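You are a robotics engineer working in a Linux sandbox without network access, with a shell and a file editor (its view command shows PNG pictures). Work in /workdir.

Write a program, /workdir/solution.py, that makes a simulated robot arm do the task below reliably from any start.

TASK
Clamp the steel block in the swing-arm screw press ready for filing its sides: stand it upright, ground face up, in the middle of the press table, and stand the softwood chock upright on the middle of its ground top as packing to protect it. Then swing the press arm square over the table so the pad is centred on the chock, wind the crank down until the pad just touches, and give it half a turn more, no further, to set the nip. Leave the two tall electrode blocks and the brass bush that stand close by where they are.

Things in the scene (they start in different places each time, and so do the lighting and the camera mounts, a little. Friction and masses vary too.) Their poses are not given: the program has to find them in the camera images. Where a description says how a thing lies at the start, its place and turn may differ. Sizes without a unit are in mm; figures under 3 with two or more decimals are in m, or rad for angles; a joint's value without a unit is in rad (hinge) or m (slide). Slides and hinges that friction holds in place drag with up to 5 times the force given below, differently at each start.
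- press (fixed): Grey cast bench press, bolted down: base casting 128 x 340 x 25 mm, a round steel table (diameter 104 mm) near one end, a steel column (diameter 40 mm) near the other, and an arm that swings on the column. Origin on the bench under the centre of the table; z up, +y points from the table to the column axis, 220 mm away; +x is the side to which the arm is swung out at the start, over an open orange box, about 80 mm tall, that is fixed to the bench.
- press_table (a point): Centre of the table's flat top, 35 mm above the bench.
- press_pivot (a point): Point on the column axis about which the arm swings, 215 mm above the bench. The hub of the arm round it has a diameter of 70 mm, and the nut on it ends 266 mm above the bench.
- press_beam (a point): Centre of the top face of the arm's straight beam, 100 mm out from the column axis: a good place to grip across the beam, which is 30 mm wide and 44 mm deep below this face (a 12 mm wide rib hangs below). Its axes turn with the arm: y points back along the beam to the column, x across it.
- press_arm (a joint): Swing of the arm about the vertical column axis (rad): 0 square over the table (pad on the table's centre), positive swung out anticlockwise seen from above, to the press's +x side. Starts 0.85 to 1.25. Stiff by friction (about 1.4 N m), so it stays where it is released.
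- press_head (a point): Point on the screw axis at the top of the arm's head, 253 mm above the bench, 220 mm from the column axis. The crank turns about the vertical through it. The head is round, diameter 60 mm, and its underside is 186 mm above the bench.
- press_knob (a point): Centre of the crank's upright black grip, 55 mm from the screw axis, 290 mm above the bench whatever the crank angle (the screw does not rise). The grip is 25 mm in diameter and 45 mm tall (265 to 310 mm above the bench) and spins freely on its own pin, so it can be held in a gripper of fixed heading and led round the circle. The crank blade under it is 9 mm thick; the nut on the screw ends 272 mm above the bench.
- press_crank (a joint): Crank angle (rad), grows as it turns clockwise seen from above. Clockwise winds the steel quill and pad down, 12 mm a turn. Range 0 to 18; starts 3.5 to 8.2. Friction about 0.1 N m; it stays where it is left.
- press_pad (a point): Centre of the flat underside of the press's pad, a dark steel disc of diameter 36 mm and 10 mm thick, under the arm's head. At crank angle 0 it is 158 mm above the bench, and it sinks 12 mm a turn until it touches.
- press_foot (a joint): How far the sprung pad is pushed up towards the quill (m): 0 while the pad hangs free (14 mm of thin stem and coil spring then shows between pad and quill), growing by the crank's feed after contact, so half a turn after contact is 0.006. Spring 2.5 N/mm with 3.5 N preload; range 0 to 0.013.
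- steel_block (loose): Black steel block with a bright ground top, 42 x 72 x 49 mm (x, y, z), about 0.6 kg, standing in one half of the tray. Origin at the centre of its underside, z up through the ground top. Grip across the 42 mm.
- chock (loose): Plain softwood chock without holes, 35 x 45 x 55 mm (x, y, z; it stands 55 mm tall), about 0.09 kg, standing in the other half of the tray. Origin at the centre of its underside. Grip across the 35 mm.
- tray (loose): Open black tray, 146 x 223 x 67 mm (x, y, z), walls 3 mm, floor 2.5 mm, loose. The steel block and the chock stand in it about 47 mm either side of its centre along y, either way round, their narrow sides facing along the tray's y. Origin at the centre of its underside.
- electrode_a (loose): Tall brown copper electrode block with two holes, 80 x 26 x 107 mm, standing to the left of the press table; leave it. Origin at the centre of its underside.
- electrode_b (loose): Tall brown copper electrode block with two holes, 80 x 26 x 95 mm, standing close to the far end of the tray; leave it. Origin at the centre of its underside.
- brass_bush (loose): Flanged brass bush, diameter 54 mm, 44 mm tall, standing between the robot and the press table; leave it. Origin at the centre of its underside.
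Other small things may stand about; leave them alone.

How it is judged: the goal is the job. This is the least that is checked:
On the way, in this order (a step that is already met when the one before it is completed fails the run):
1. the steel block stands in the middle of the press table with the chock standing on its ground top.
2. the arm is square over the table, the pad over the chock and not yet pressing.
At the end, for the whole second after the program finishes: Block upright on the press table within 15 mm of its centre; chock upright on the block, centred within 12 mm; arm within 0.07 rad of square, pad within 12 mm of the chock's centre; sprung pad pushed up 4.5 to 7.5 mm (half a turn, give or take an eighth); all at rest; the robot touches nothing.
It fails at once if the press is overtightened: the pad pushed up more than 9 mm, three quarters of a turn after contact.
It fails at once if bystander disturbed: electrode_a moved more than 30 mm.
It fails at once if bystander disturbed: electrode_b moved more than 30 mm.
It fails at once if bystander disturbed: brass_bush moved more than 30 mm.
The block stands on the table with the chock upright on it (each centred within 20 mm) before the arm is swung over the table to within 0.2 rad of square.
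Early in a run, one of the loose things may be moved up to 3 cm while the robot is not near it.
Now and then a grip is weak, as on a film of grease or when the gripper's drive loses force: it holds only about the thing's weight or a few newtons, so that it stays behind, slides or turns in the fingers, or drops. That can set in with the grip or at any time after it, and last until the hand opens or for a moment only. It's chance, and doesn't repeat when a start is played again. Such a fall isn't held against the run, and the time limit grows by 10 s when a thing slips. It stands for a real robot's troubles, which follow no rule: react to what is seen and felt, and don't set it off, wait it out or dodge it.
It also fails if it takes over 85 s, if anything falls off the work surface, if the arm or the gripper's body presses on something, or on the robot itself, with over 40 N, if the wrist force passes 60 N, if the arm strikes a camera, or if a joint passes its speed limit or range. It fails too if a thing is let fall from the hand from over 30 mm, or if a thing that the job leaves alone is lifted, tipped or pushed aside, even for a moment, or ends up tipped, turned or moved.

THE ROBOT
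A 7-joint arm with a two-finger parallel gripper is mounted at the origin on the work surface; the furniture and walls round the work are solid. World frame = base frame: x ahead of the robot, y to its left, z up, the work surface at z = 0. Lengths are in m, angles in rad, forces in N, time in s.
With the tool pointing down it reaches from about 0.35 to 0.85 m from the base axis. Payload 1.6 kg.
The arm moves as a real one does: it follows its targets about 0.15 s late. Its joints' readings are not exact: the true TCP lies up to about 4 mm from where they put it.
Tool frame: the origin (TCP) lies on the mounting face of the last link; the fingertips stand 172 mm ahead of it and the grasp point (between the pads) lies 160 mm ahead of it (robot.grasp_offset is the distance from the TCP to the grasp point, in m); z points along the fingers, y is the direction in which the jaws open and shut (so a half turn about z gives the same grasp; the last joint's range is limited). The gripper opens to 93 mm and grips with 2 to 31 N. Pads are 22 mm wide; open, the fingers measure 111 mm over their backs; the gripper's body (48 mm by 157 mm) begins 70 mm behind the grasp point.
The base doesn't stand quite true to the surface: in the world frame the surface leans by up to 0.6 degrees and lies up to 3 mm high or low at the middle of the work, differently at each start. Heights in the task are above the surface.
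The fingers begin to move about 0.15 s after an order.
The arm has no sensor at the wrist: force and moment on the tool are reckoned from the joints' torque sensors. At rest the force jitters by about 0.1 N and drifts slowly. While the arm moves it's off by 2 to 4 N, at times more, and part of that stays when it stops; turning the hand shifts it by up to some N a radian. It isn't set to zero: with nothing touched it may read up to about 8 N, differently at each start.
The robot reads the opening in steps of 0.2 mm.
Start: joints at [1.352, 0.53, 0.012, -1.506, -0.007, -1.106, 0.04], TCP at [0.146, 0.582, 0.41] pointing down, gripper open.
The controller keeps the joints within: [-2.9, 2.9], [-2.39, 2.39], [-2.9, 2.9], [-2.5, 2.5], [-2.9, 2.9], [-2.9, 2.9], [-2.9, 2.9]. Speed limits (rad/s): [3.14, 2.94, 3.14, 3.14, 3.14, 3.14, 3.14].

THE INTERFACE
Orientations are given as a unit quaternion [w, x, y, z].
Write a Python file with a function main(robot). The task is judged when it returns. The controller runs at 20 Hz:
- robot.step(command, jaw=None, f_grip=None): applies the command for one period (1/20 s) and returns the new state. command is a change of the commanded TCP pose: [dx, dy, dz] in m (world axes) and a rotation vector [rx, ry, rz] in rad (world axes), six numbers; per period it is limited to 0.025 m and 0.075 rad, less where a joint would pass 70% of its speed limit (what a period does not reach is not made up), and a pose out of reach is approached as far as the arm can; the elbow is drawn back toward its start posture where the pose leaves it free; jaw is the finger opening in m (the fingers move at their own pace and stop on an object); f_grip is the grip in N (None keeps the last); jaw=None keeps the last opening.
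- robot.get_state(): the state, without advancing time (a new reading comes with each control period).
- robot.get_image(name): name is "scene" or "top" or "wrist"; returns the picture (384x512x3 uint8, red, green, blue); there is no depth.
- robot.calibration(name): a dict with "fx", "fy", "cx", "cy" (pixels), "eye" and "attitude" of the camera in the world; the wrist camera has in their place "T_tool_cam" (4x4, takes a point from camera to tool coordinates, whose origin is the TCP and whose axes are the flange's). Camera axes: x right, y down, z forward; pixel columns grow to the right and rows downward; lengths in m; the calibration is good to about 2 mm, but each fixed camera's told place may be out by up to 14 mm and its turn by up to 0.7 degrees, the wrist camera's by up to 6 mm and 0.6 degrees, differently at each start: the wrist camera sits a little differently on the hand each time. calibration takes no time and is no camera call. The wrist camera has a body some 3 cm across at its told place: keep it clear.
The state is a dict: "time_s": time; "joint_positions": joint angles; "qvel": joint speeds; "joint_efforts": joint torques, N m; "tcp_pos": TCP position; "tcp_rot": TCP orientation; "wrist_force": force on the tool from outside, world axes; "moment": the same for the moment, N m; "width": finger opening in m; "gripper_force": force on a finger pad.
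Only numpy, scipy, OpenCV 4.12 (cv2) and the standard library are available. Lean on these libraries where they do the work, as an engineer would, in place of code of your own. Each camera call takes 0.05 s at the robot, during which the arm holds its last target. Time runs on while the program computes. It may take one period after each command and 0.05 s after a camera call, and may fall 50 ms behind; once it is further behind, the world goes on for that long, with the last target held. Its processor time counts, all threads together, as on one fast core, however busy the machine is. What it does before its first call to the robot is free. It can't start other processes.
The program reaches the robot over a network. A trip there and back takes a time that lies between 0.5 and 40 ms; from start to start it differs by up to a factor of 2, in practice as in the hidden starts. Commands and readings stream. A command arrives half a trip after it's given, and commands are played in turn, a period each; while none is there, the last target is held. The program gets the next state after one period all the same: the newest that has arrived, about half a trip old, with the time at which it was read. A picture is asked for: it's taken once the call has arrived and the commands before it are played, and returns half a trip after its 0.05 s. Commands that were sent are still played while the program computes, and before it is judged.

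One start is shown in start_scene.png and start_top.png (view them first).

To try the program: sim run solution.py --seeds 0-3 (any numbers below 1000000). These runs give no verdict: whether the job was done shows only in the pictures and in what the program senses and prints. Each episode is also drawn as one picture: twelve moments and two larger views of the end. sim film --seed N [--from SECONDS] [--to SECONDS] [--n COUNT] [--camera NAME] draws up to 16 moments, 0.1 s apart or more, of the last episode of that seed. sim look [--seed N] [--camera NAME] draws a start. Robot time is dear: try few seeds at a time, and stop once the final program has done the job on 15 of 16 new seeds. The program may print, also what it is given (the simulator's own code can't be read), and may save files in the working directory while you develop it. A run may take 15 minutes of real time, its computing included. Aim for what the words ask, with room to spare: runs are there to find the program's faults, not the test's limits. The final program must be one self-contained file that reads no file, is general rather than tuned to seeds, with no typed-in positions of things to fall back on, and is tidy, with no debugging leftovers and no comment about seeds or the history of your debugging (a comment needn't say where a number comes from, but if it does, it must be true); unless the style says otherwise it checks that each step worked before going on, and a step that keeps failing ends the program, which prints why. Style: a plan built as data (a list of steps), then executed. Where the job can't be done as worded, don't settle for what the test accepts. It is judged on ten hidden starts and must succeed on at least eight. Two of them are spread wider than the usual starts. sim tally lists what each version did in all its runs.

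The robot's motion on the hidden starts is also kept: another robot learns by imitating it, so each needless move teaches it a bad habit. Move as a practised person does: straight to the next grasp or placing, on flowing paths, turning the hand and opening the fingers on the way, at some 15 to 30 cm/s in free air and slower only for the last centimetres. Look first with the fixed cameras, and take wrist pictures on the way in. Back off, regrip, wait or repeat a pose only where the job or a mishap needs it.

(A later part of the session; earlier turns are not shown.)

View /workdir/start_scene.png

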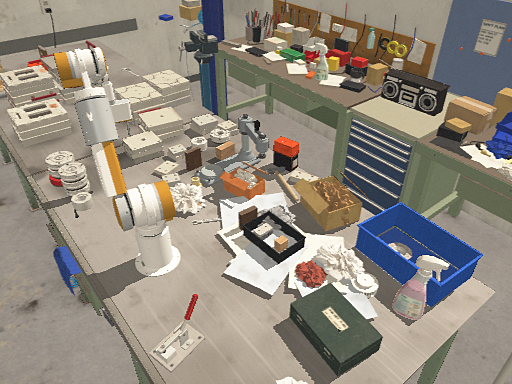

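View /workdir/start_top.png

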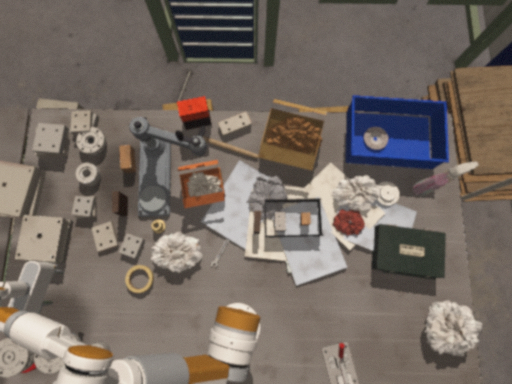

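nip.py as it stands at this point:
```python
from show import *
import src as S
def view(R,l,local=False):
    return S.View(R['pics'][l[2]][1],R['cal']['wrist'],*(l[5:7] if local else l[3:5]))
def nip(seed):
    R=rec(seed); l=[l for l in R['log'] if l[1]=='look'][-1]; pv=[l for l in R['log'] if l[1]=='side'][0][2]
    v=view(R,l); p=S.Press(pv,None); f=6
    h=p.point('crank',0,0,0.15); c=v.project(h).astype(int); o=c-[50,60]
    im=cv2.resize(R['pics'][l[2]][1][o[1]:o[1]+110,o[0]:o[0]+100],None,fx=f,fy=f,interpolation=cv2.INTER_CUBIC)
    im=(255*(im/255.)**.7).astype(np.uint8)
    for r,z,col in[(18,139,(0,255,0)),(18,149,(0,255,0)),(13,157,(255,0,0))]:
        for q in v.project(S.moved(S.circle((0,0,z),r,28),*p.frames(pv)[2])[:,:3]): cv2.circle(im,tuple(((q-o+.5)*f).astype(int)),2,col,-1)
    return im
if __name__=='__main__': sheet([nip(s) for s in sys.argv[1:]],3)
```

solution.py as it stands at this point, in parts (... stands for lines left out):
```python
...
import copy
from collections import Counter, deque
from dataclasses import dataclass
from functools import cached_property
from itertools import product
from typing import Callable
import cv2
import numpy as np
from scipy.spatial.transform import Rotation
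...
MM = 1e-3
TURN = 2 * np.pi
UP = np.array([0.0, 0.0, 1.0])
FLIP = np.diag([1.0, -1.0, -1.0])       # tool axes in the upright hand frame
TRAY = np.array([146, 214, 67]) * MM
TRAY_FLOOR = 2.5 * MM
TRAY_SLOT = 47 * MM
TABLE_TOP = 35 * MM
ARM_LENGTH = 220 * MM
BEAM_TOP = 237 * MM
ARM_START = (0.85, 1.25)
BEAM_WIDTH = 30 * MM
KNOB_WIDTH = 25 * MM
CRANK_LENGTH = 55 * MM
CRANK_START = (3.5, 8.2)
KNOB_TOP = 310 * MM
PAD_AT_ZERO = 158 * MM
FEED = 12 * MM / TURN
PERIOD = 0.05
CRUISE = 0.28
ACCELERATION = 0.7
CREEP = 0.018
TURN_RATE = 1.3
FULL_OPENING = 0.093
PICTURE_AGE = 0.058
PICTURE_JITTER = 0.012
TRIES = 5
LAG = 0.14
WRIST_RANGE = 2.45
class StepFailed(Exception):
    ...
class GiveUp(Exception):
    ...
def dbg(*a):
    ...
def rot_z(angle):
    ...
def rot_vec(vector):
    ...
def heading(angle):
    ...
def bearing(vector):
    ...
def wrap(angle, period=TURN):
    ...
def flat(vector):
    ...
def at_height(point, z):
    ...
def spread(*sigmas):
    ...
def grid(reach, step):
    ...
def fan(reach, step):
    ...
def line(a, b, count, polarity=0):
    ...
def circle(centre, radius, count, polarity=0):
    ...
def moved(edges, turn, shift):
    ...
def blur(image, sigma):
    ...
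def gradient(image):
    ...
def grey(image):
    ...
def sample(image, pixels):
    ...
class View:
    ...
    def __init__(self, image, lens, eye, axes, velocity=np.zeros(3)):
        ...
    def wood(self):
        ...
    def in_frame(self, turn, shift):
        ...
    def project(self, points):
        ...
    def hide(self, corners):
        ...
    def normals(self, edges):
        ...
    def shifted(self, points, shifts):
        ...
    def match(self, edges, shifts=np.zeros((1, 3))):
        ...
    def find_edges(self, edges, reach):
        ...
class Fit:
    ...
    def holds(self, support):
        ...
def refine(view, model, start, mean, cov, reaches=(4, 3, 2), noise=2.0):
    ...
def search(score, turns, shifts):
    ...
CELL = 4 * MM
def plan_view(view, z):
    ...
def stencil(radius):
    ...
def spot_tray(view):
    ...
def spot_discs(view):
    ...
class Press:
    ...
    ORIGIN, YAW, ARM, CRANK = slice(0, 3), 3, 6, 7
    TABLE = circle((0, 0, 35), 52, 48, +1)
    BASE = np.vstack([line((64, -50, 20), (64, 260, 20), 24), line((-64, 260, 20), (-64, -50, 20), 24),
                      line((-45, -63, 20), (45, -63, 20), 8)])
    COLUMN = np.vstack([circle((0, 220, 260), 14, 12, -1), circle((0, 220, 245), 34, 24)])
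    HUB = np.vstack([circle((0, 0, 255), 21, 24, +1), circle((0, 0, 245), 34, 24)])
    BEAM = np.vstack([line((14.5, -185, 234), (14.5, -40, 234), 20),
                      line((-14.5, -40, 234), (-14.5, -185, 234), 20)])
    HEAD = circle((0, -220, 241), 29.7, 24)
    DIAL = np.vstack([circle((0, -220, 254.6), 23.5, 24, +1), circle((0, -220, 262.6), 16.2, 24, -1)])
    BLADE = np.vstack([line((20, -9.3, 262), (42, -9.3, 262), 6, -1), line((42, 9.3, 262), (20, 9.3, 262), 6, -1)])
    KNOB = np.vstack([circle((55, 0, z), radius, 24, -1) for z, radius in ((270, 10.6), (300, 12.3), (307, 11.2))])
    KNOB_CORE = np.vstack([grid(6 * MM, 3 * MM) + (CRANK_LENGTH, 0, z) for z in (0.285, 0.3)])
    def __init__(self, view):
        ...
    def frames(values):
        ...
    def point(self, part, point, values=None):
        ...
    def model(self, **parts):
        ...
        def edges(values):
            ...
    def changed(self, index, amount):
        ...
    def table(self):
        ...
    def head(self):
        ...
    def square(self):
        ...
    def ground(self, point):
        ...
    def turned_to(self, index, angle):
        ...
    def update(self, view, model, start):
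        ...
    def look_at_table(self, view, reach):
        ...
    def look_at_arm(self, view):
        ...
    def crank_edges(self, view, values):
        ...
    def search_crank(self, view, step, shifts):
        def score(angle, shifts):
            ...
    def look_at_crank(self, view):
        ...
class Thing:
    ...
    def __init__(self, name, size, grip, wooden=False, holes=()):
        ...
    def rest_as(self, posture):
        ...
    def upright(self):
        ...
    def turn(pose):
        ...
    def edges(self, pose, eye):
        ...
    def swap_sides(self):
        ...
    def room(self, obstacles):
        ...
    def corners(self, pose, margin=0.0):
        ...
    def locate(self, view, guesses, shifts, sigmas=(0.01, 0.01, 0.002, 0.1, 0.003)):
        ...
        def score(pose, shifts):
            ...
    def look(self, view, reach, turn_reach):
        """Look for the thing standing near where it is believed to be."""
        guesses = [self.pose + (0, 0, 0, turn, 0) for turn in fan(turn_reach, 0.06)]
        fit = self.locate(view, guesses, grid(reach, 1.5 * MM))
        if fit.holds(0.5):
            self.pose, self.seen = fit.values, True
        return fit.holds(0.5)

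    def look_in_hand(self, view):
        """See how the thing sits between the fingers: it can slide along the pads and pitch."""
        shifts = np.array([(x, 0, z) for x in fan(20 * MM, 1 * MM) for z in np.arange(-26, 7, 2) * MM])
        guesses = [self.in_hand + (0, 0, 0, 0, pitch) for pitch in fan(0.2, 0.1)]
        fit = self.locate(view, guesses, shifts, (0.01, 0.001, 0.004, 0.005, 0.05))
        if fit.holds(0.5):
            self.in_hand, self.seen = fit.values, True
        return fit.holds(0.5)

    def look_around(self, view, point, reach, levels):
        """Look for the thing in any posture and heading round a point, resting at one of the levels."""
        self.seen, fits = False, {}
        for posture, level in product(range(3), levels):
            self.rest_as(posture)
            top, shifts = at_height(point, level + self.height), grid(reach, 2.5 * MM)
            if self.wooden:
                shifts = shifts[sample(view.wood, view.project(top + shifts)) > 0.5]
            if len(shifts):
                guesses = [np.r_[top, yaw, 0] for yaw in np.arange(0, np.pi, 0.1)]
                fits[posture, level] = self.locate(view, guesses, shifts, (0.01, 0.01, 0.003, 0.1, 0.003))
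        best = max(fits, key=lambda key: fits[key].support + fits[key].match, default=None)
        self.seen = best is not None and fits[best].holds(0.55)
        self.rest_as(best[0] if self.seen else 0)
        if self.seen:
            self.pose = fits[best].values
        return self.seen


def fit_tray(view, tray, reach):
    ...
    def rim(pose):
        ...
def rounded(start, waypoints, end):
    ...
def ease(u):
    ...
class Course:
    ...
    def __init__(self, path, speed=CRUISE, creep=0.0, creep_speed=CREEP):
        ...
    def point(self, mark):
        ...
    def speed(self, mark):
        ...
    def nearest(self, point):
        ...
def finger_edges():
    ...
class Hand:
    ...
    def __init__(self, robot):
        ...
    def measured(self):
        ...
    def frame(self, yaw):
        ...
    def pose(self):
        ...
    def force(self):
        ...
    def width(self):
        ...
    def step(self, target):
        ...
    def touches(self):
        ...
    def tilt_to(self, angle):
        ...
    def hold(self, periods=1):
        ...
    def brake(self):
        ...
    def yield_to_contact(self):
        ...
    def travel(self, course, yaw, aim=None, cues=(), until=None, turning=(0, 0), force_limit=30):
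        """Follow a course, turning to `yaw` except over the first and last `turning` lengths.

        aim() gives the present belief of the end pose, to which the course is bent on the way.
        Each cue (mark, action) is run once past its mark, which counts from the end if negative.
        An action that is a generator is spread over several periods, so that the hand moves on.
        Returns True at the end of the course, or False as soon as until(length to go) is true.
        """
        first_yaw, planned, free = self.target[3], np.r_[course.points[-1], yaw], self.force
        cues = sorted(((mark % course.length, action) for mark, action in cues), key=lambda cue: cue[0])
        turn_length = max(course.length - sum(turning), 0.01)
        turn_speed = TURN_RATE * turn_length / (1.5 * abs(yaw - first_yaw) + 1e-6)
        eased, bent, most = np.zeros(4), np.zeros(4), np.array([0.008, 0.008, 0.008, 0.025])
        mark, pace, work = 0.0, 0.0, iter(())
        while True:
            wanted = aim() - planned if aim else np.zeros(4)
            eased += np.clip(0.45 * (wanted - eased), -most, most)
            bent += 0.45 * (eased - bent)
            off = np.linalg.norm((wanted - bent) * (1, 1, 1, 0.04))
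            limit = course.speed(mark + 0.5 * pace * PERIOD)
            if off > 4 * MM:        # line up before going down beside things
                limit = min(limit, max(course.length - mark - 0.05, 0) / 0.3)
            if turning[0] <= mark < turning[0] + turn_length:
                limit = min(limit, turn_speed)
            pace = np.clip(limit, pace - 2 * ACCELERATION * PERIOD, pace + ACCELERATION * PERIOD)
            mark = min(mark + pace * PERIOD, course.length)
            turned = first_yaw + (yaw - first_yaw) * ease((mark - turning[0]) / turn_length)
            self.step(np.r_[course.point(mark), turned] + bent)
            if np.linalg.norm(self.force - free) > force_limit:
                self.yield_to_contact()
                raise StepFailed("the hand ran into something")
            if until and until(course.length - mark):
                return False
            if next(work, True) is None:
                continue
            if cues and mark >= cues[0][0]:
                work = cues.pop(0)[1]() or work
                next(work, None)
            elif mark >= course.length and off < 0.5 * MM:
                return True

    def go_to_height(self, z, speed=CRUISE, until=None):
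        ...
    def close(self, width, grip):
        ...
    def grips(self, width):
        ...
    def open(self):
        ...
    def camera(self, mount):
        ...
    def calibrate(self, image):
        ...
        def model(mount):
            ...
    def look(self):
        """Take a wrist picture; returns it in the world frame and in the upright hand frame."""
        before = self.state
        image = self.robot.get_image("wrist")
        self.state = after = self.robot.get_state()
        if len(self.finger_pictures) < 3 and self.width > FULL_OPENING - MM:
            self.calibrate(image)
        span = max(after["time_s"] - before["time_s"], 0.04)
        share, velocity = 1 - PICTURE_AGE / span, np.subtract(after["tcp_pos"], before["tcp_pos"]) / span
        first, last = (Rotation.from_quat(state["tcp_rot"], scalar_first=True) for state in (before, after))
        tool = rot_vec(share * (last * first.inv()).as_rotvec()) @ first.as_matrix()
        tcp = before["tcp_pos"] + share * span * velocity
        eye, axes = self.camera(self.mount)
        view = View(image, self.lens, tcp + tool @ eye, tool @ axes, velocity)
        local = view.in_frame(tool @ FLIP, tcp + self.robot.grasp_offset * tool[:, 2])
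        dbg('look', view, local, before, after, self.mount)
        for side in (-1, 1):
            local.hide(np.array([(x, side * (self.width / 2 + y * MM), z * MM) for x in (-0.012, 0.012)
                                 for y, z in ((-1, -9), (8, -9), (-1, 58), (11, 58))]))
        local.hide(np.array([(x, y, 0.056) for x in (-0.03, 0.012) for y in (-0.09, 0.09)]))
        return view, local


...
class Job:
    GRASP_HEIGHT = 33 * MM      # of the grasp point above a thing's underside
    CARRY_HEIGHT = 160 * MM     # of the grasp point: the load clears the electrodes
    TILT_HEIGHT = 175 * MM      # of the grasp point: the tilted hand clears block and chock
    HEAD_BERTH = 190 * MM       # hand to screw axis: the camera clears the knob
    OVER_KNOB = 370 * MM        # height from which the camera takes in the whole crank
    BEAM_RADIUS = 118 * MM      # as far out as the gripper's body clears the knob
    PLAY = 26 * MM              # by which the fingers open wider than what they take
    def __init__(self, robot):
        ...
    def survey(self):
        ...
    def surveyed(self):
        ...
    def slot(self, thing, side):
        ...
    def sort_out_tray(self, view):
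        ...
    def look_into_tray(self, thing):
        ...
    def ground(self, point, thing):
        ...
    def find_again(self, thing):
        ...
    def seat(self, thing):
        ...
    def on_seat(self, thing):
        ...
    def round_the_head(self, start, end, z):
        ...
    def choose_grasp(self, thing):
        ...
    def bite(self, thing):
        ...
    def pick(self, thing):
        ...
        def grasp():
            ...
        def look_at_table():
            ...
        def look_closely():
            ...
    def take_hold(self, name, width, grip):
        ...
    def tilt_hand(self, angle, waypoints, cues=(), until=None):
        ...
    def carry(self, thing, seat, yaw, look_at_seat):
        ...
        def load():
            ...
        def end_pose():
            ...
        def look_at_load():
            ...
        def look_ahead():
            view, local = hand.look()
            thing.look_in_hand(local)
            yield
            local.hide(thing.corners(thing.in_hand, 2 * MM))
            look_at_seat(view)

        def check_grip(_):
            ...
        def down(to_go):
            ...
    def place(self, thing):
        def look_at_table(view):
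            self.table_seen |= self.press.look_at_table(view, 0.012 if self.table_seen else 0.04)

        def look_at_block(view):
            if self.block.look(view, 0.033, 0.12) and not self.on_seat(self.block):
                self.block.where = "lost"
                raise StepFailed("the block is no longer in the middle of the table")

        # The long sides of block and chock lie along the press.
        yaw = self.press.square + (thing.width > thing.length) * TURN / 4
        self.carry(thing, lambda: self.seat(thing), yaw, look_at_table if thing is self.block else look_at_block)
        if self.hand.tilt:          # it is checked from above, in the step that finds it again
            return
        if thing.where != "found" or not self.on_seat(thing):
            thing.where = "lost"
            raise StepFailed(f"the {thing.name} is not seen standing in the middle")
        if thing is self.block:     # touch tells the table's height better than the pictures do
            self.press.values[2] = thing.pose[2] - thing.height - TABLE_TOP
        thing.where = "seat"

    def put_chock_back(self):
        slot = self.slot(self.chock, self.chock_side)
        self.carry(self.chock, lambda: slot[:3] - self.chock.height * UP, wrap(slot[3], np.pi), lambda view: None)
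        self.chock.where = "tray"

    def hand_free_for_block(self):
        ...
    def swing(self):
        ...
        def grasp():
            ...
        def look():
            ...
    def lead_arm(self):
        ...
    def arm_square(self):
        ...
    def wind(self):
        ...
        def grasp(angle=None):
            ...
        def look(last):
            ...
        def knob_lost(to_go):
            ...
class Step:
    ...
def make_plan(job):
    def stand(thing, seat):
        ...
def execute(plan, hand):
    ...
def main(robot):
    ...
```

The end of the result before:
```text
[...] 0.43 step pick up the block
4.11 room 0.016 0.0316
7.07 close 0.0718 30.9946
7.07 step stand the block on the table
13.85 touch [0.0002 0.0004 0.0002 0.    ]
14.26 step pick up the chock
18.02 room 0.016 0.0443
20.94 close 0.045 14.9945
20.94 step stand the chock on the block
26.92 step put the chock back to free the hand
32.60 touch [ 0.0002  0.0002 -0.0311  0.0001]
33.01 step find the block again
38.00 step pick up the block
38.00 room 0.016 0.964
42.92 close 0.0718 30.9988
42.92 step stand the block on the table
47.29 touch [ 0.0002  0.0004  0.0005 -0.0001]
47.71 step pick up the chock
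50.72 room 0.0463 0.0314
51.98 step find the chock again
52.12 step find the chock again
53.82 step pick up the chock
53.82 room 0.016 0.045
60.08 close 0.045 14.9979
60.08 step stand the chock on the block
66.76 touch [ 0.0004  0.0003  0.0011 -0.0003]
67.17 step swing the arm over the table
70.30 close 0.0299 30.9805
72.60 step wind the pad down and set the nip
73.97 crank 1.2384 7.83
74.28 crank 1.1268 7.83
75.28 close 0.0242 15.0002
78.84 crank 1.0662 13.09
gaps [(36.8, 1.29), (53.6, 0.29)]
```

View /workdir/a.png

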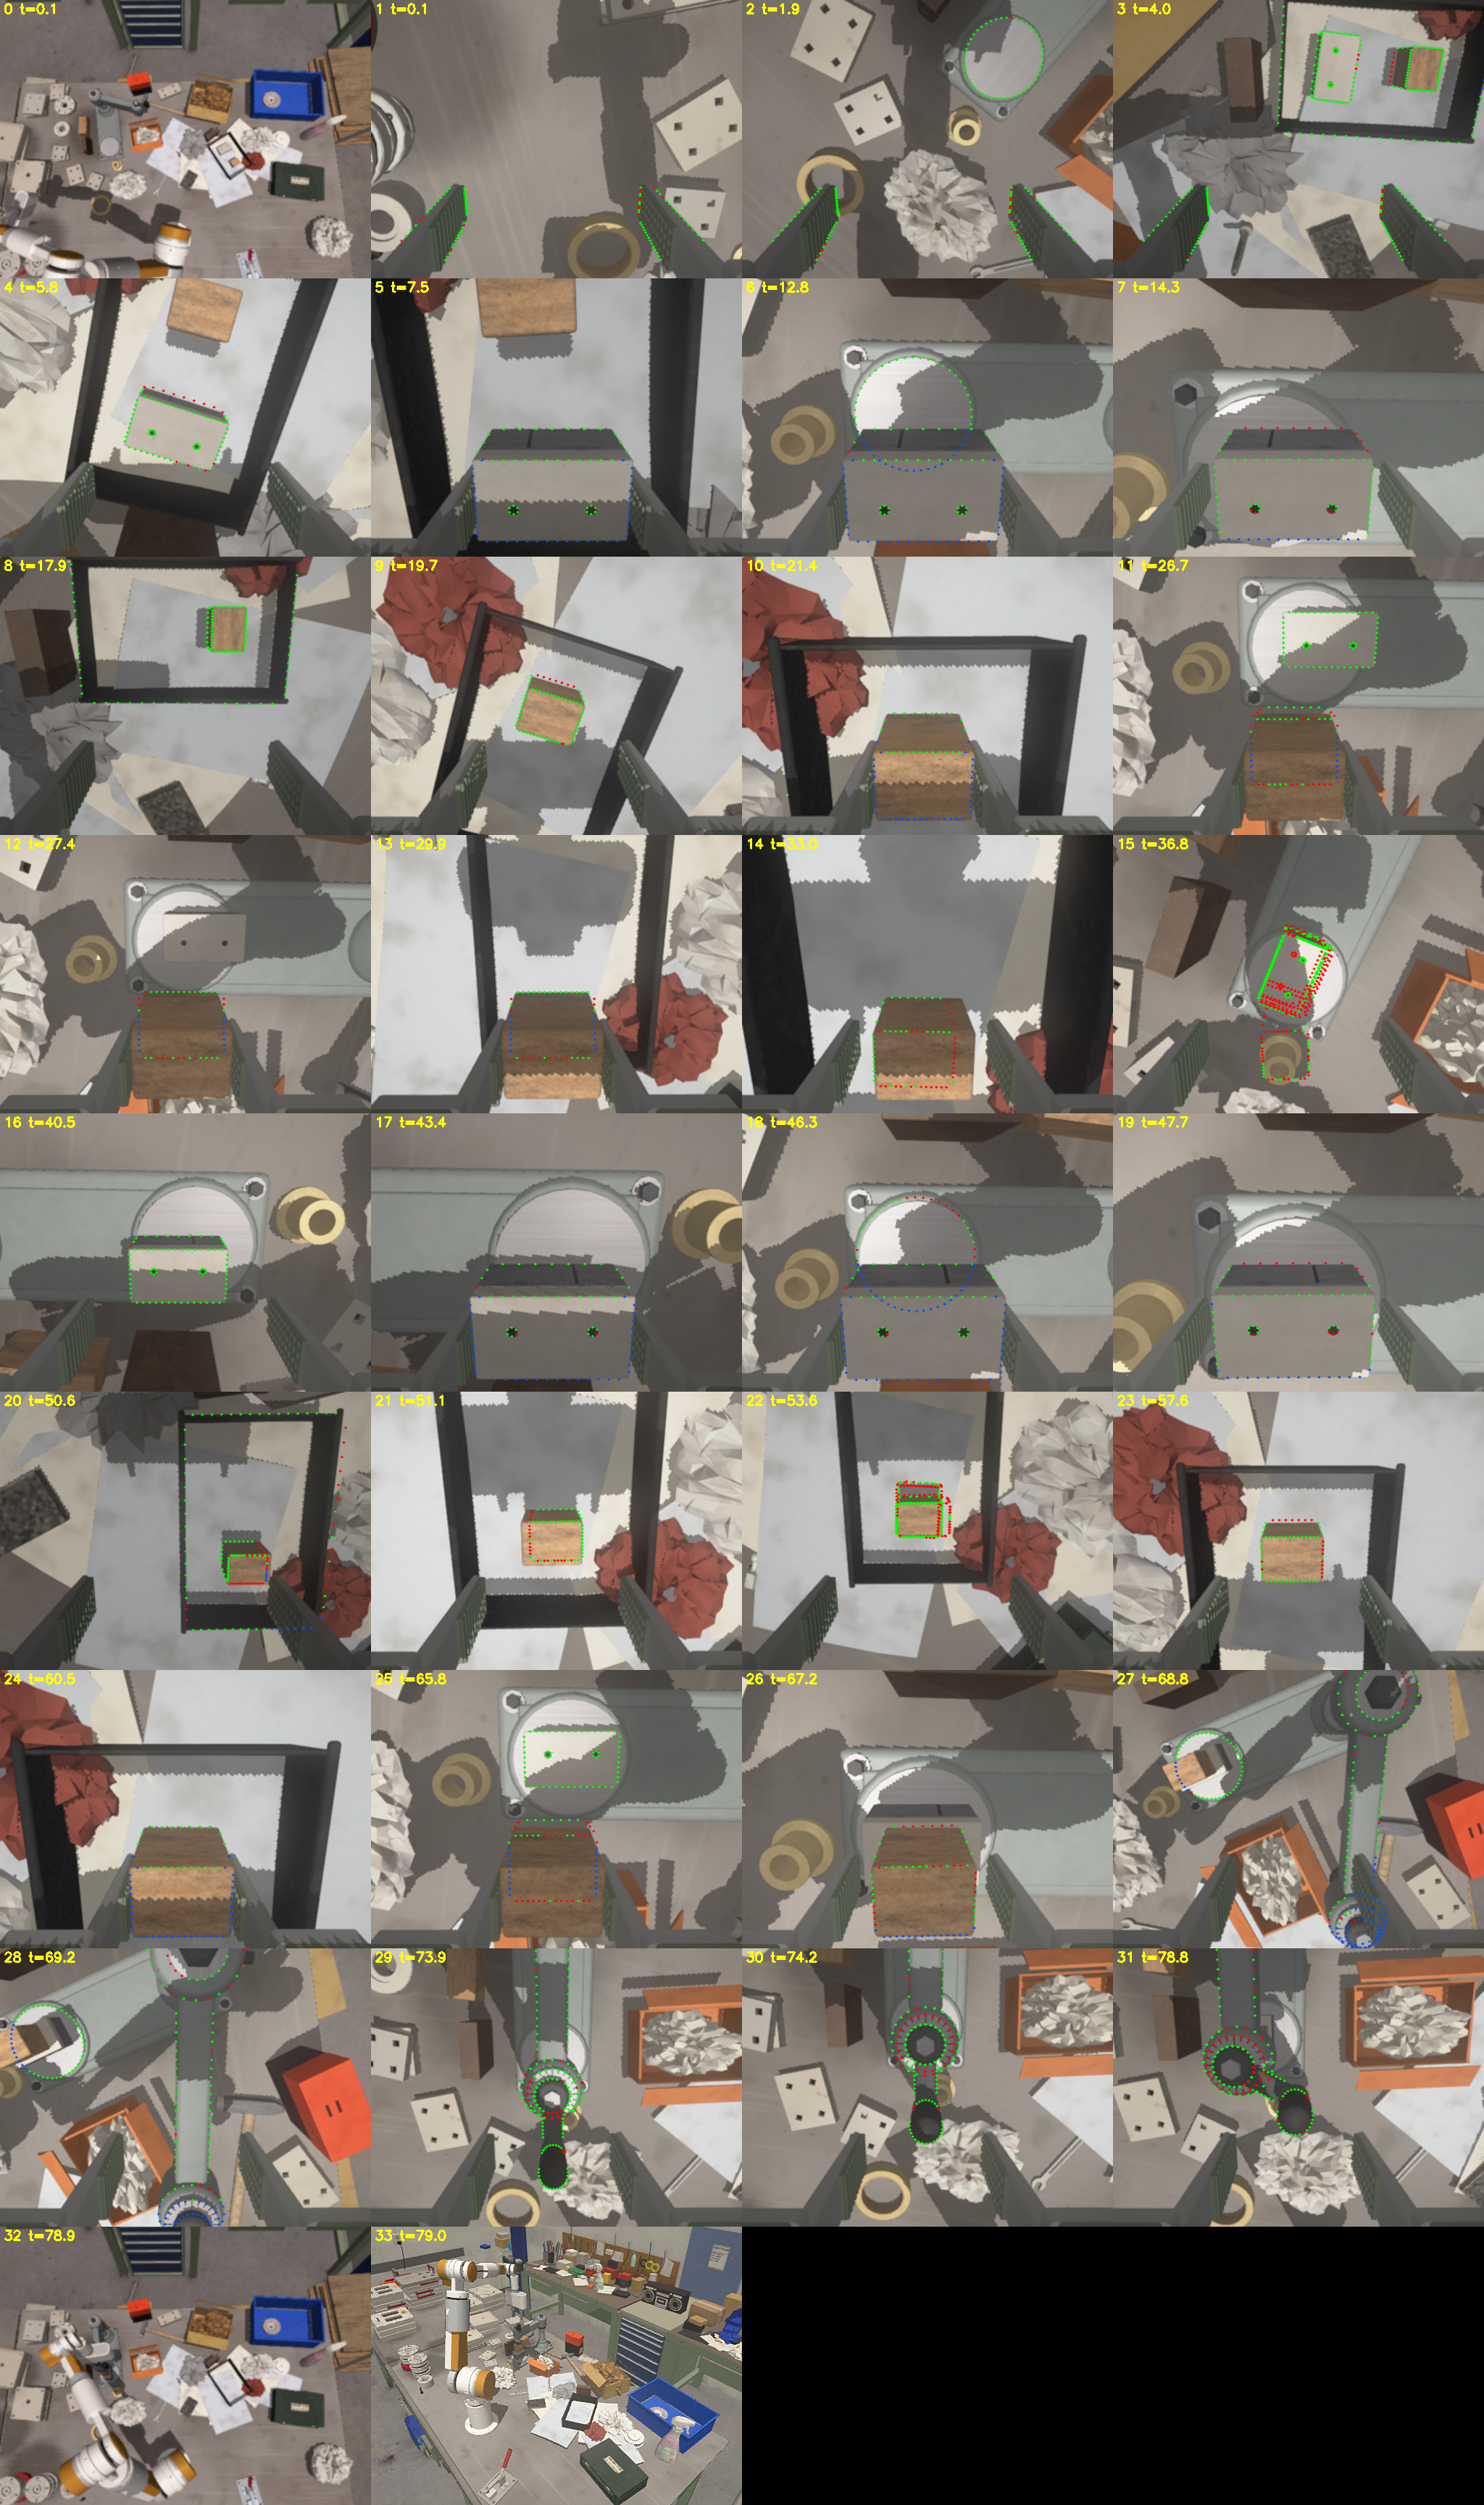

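```bash
cd /workdir; python3 - <<'E'
s=open('src.py').read()
def rep(a,b):
    global s
    assert s.count(a)==1,a
    s=s.replace(a,b)
def between(a,b,new):
    global s
    i=s.index(a); j=s.index(b,i); s=s[:i]+new+s[j:]
between("    def look_in_hand(","    def look_around(",'''    def look_in_hand(self, view):
        """See how the thing sits between the fingers: it can slide along the pads and pitch."""
        def within(along, below, pitch):
            shifts = np.array([(x, 0, z) for x in fan(along, 1 * MM) for z in np.arange(-below, 7 * MM, 2 * MM)])
            guesses = [self.in_hand + (0, 0, 0, 0, turn) for turn in fan(pitch, 0.1)]
            return self.locate(view, guesses, shifts, (0.01, 0.001, 0.004, 0.005, 0.05))

        fit = within(3 * MM, 6 * MM, 0)
        if not fit.holds(0.75):
            slid = within(20 * MM, 26 * MM, 0.3)
            if slid.support > fit.support + 0.1:
                fit = slid
        if fit.holds(0.6):
            self.in_hand, self.seen = fit.values, True

''')
between("        for side in (-1, 1):\n            local.hide","        local.hide(np.array([(x, y, 0.056)",'''        inner = 3 if self.jaw == 0 else -1      # leaves the sides of a held thing in view
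        for side in (-1, 1):
            local.hide(np.array([(x, side * (self.width / 2 + y * MM), z * MM) for x in (-0.012, 0.012)
                                 for y, z in ((inner, -9), (8, -9), (inner, 58), (11, 58))]))
''')
rep("local.hide(thing.corners(thing.in_hand, 2 * MM))","local.hide(thing.corners(thing.in_hand, 3 * MM))")
rep("""                self.yield_to_contact()
                raise StepFailed("the hand ran""","""                self.yield_to_contact()
                self.hold(4)
                raise StepFailed("the hand ran""")
rep("""        yaw = self.press.square + (thing.width > thing.length) * TURN / 4
""","""        yaw = self.press.square
        if thing.width > thing.length:
            yaw += np.copysign(TURN / 4, self.hand.target[3] - yaw)
""")
rep("""        self.chock.where = "tray"
""","""        self.chock.where, self.chock.seen = "tray", False
""")
open('src.py','w').write(s)
E
cat > t7.py <<'E'
from nip import *
import itertools
S.dbg=lambda *a:None
def local(R,l):
    v=view(R,l,True); w=l[8]['width']; MM=1e-3
    for side in(-1,1): v.hide(np.array([(x,side*(w/2+y*MM),z*MM) for x in(-.012,.012) for y,z in((3,-9),(8,-9),(3,58),(11,58))]))
    v.hide(np.array([(x,y,.056) for x in(-.03,.012) for y in(-.09,.09)])); return v
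for s in ['0_0','1_0','2_0','3_0','4_0',5,6,7,8,9,10,11,12,13,14]:
    R=rec(s); out=[]
    for l in R['log']:
        if l[1]=='look' and l[8]['gripper_force']>5 and l[8]['width']>.033:
            w=l[8]['width']; res=[]
            for off in [(0,0,0),(.012,0,.012)]:
                t=S.Thing('b',(.072,.042,.049),0,holes=((-18.2,4),(18.2,4))) if abs(w-.042)<.001 or w>.07 else S.Thing('c',(.045,.035,.055),0,True)
                t.pose=np.zeros(5)
                if s==14: t.swap_sides()
                elif abs(w-.045)<.001: t.rest_as(2)
                t.in_hand=np.r_[np.array([0,0,max(t.height-.036,.01)])+off,0,0]
                sup=[]; S.dbg=lambda *a: sup.append(round(a[5],2)) if a[0]=='thing' else None
                t.look_in_hand(local(R,l)); res.append('%5.1f %5.1f %s'%(t.in_hand[0]*1e3,t.in_hand[2]*1e3,[float(x) for x in sup]))
            print(s,l[2],t.name,' | '.join(res))
E
python3 t7.py
```

```text
0_0 5 b  -1.5  12.8 [0.85] |  -1.3  13.2 [0.08, 0.88]
0_0 6 b  -1.6   7.3 [0.93] |  -1.5   7.6 [0.33, 0.96]
0_0 10 c   0.0  24.6 [0.89] |   0.0  24.6 [0.34, 0.89]
0_0 11 c  -0.1  24.1 [0.85] |  -0.1  24.0 [0.38, 0.85]
1_0 5 b  -0.4  14.0 [0.84] |  -0.1  15.2 [0.2, 0.83]
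1_0 6 b  -0.6  13.4 [0.85] |  -0.4  13.9 [0.17, 0.95]
1_0 10 c  -0.2  21.6 [0.81] |   0.5  23.5 [0.43, 0.89]
1_0 11 c  -0.0  22.2 [0.93] |  -1.3  22.8 [0.59, 0.7]
2_0 5 b  -1.5  11.1 [0.88] |  -1.5  11.2 [0.15, 0.9]
2_0 6 b  -1.8  10.6 [0.88] |  -1.7  11.1 [0.2, 0.88]
2_0 10 c  -1.0  22.0 [0.93] |  12.0  31.0 [0.27, 0.41]
2_0 11 c  -0.4  23.0 [0.96] |  -0.1  23.8 [0.37, 1.0]
3_0 5 b  -1.8  12.5 [0.8] |  -1.7  12.8 [0.19, 0.8]
3_0 6 b  -1.8  12.3 [0.71, 0.71] |  -1.6  12.9 [0.15, 0.71]
3_0 10 c   0.9  23.4 [0.85] |   1.1  23.9 [0.21, 0.85]
3_0 11 c   1.1  23.3 [0.85] |   1.2  23.7 [0.32, 0.85]
4_0 5 b  -0.6  10.0 [0.81] |  12.0  25.0 [0.15, 0.56]
4_0 6 b  -0.2  11.5 [0.92] |  -0.1  12.1 [0.35, 0.95]
4_0 10 c  -2.8  15.1 [0.79] |  -1.3  19.1 [0.4, 0.76]
4_0 11 c  -2.5  15.8 [0.72, 0.72] |  -1.5  18.4 [0.45, 0.76]
5 5 b  -0.1  12.1 [0.86] |   0.1  12.7 [0.22, 0.89]
5 6 b  -0.5   9.8 [0.78] |   0.1  12.5 [0.22, 0.86]
5 10 c  -0.1  15.4 [0.96] |   0.5  17.0 [0.37, 1.0]
5 11 c  -0.1  15.5 [0.96] |   0.4  17.1 [0.33, 1.0]
6 5 b   0.7  12.1 [0.9] |   0.7  12.3 [0.36, 0.88]
6 6 b   0.6  11.8 [0.82] |   0.4  11.2 [0.36, 0.84]
6 10 c  -0.5  16.5 [0.93] |  -0.2  17.5 [0.29, 1.0]
6 11 c  -0.5  16.8 [0.97] |  12.0  31.0 [0.31, 0.57]
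7 5 b   0.2  11.1 [0.85] |   0.9  12.4 [0.36, 0.61]
7 6 b   0.3  11.5 [0.98] |   0.3  11.6 [0.5, 0.98]
7 10 c  -0.0  17.6 [0.97] |   0.4  18.6 [0.18, 1.0]
7 11 c  -0.0  17.6 [0.93] |   0.3  18.5 [0.45, 1.0]
8 5 b  -0.3  12.4 [0.95] |  -0.2  12.6 [0.08, 0.9]
8 6 b  -0.5  11.9 [0.88] |  -0.4  12.2 [0.27, 0.9]
8 10 c  -1.2  17.0 [1.0] |  -0.9  17.9 [0.3, 0.97]
8 11 c  -1.2  17.2 [0.97] |  -1.0  17.9 [0.24, 1.0]
9 5 b  -0.6  14.9 [0.86] |  -0.6  14.9 [0.17, 0.8]
9 6 b  -1.3  12.2 [0.86] |  -1.2  12.6 [0.11, 0.86]
9 10 c  -1.3  18.7 [0.96] |  -0.8  19.6 [0.35, 0.82]
9 11 c  -1.6  18.2 [0.89] |  -1.3  19.0 [0.34, 0.93]
10 5 b  -0.3  12.8 [0.9] |  -0.2  13.0 [0.22, 0.86]
10 6 b  -0.4  12.8 [0.93] |  -0.2  13.0 [0.26, 0.92]
10 10 c  -0.5  15.6 [0.93] |   3.6  15.3 [0.32, 0.61]
10 11 c  -0.6  15.5 [1.0] |   3.7  15.2 [0.27, 0.64]
11 5 b  -2.1  13.9 [0.86] |  -2.1  13.8 [0.28, 0.86]
11 6 b  -2.4  13.1 [0.83] |  -2.4  13.0 [0.21, 0.83]
11 10 c  -1.2  19.0 [0.9] |  -1.0  19.5 [0.4, 0.93]
11 11 c  -2.0  17.0 [0.9] |  -1.6  18.0 [0.28, 0.83]
12 5 b   0.1  14.6 [0.84] |   0.2  14.9 [0.13, 0.86]
12 6 b   0.2  14.8 [0.86] |   0.3  15.1 [0.29, 0.92]
12 10 c   0.1  20.2 [0.96] |  -1.3  20.5 [0.36, 0.69]
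12 13 c  -0.7   9.1 [0.9] |   0.3  10.5 [0.44, 0.72]
13 5 b  -0.5  13.2 [0.85] |  -0.2  14.2 [0.24, 0.97]
13 6 b  -0.3  13.6 [0.92] |  -0.1  14.4 [0.24, 0.89]
13 10 c  -1.0  19.7 [0.96] |  -0.7  20.5 [0.29, 0.96]
13 13 c  -0.3  13.7 [0.83] |  -0.2  14.0 [0.49, 0.8]
14 5 b  -1.3  14.2 [0.91] |  -1.2  14.3 [0.43, 0.95]
14 6 b  -1.1  14.5 [0.93] |  -1.1  14.5 [0.37, 0.95]
14 10 c  -1.3  20.1 [0.97] |  -1.1  20.5 [0.23, 0.97]
14 11 c  -1.4  20.2 [0.77] |  12.0  31.0 [0.24, 0.33]
14 12 c  -1.6  19.8 [0.68, 0.33] |  12.0  31.0 [0.12, 0.41]
14 13 c  -1.9  19.0 [0.74, 0.74] |  12.0  31.0 [0.26, 0.29]
14 17 b  -0.4  17.6 [0.88] |  -0.4  17.8 [0.46, 0.88]
14 18 b  -0.5  17.6 [0.88] |  -0.5  17.5 [0.32, 0.88]
14 24 c  -0.4  23.7 [0.97] |  -0.1  24.2 [0.32, 0.97]
14 25 c  -0.4  24.0 [0.87] |  12.0  31.0 [0.36, 0.13]
```

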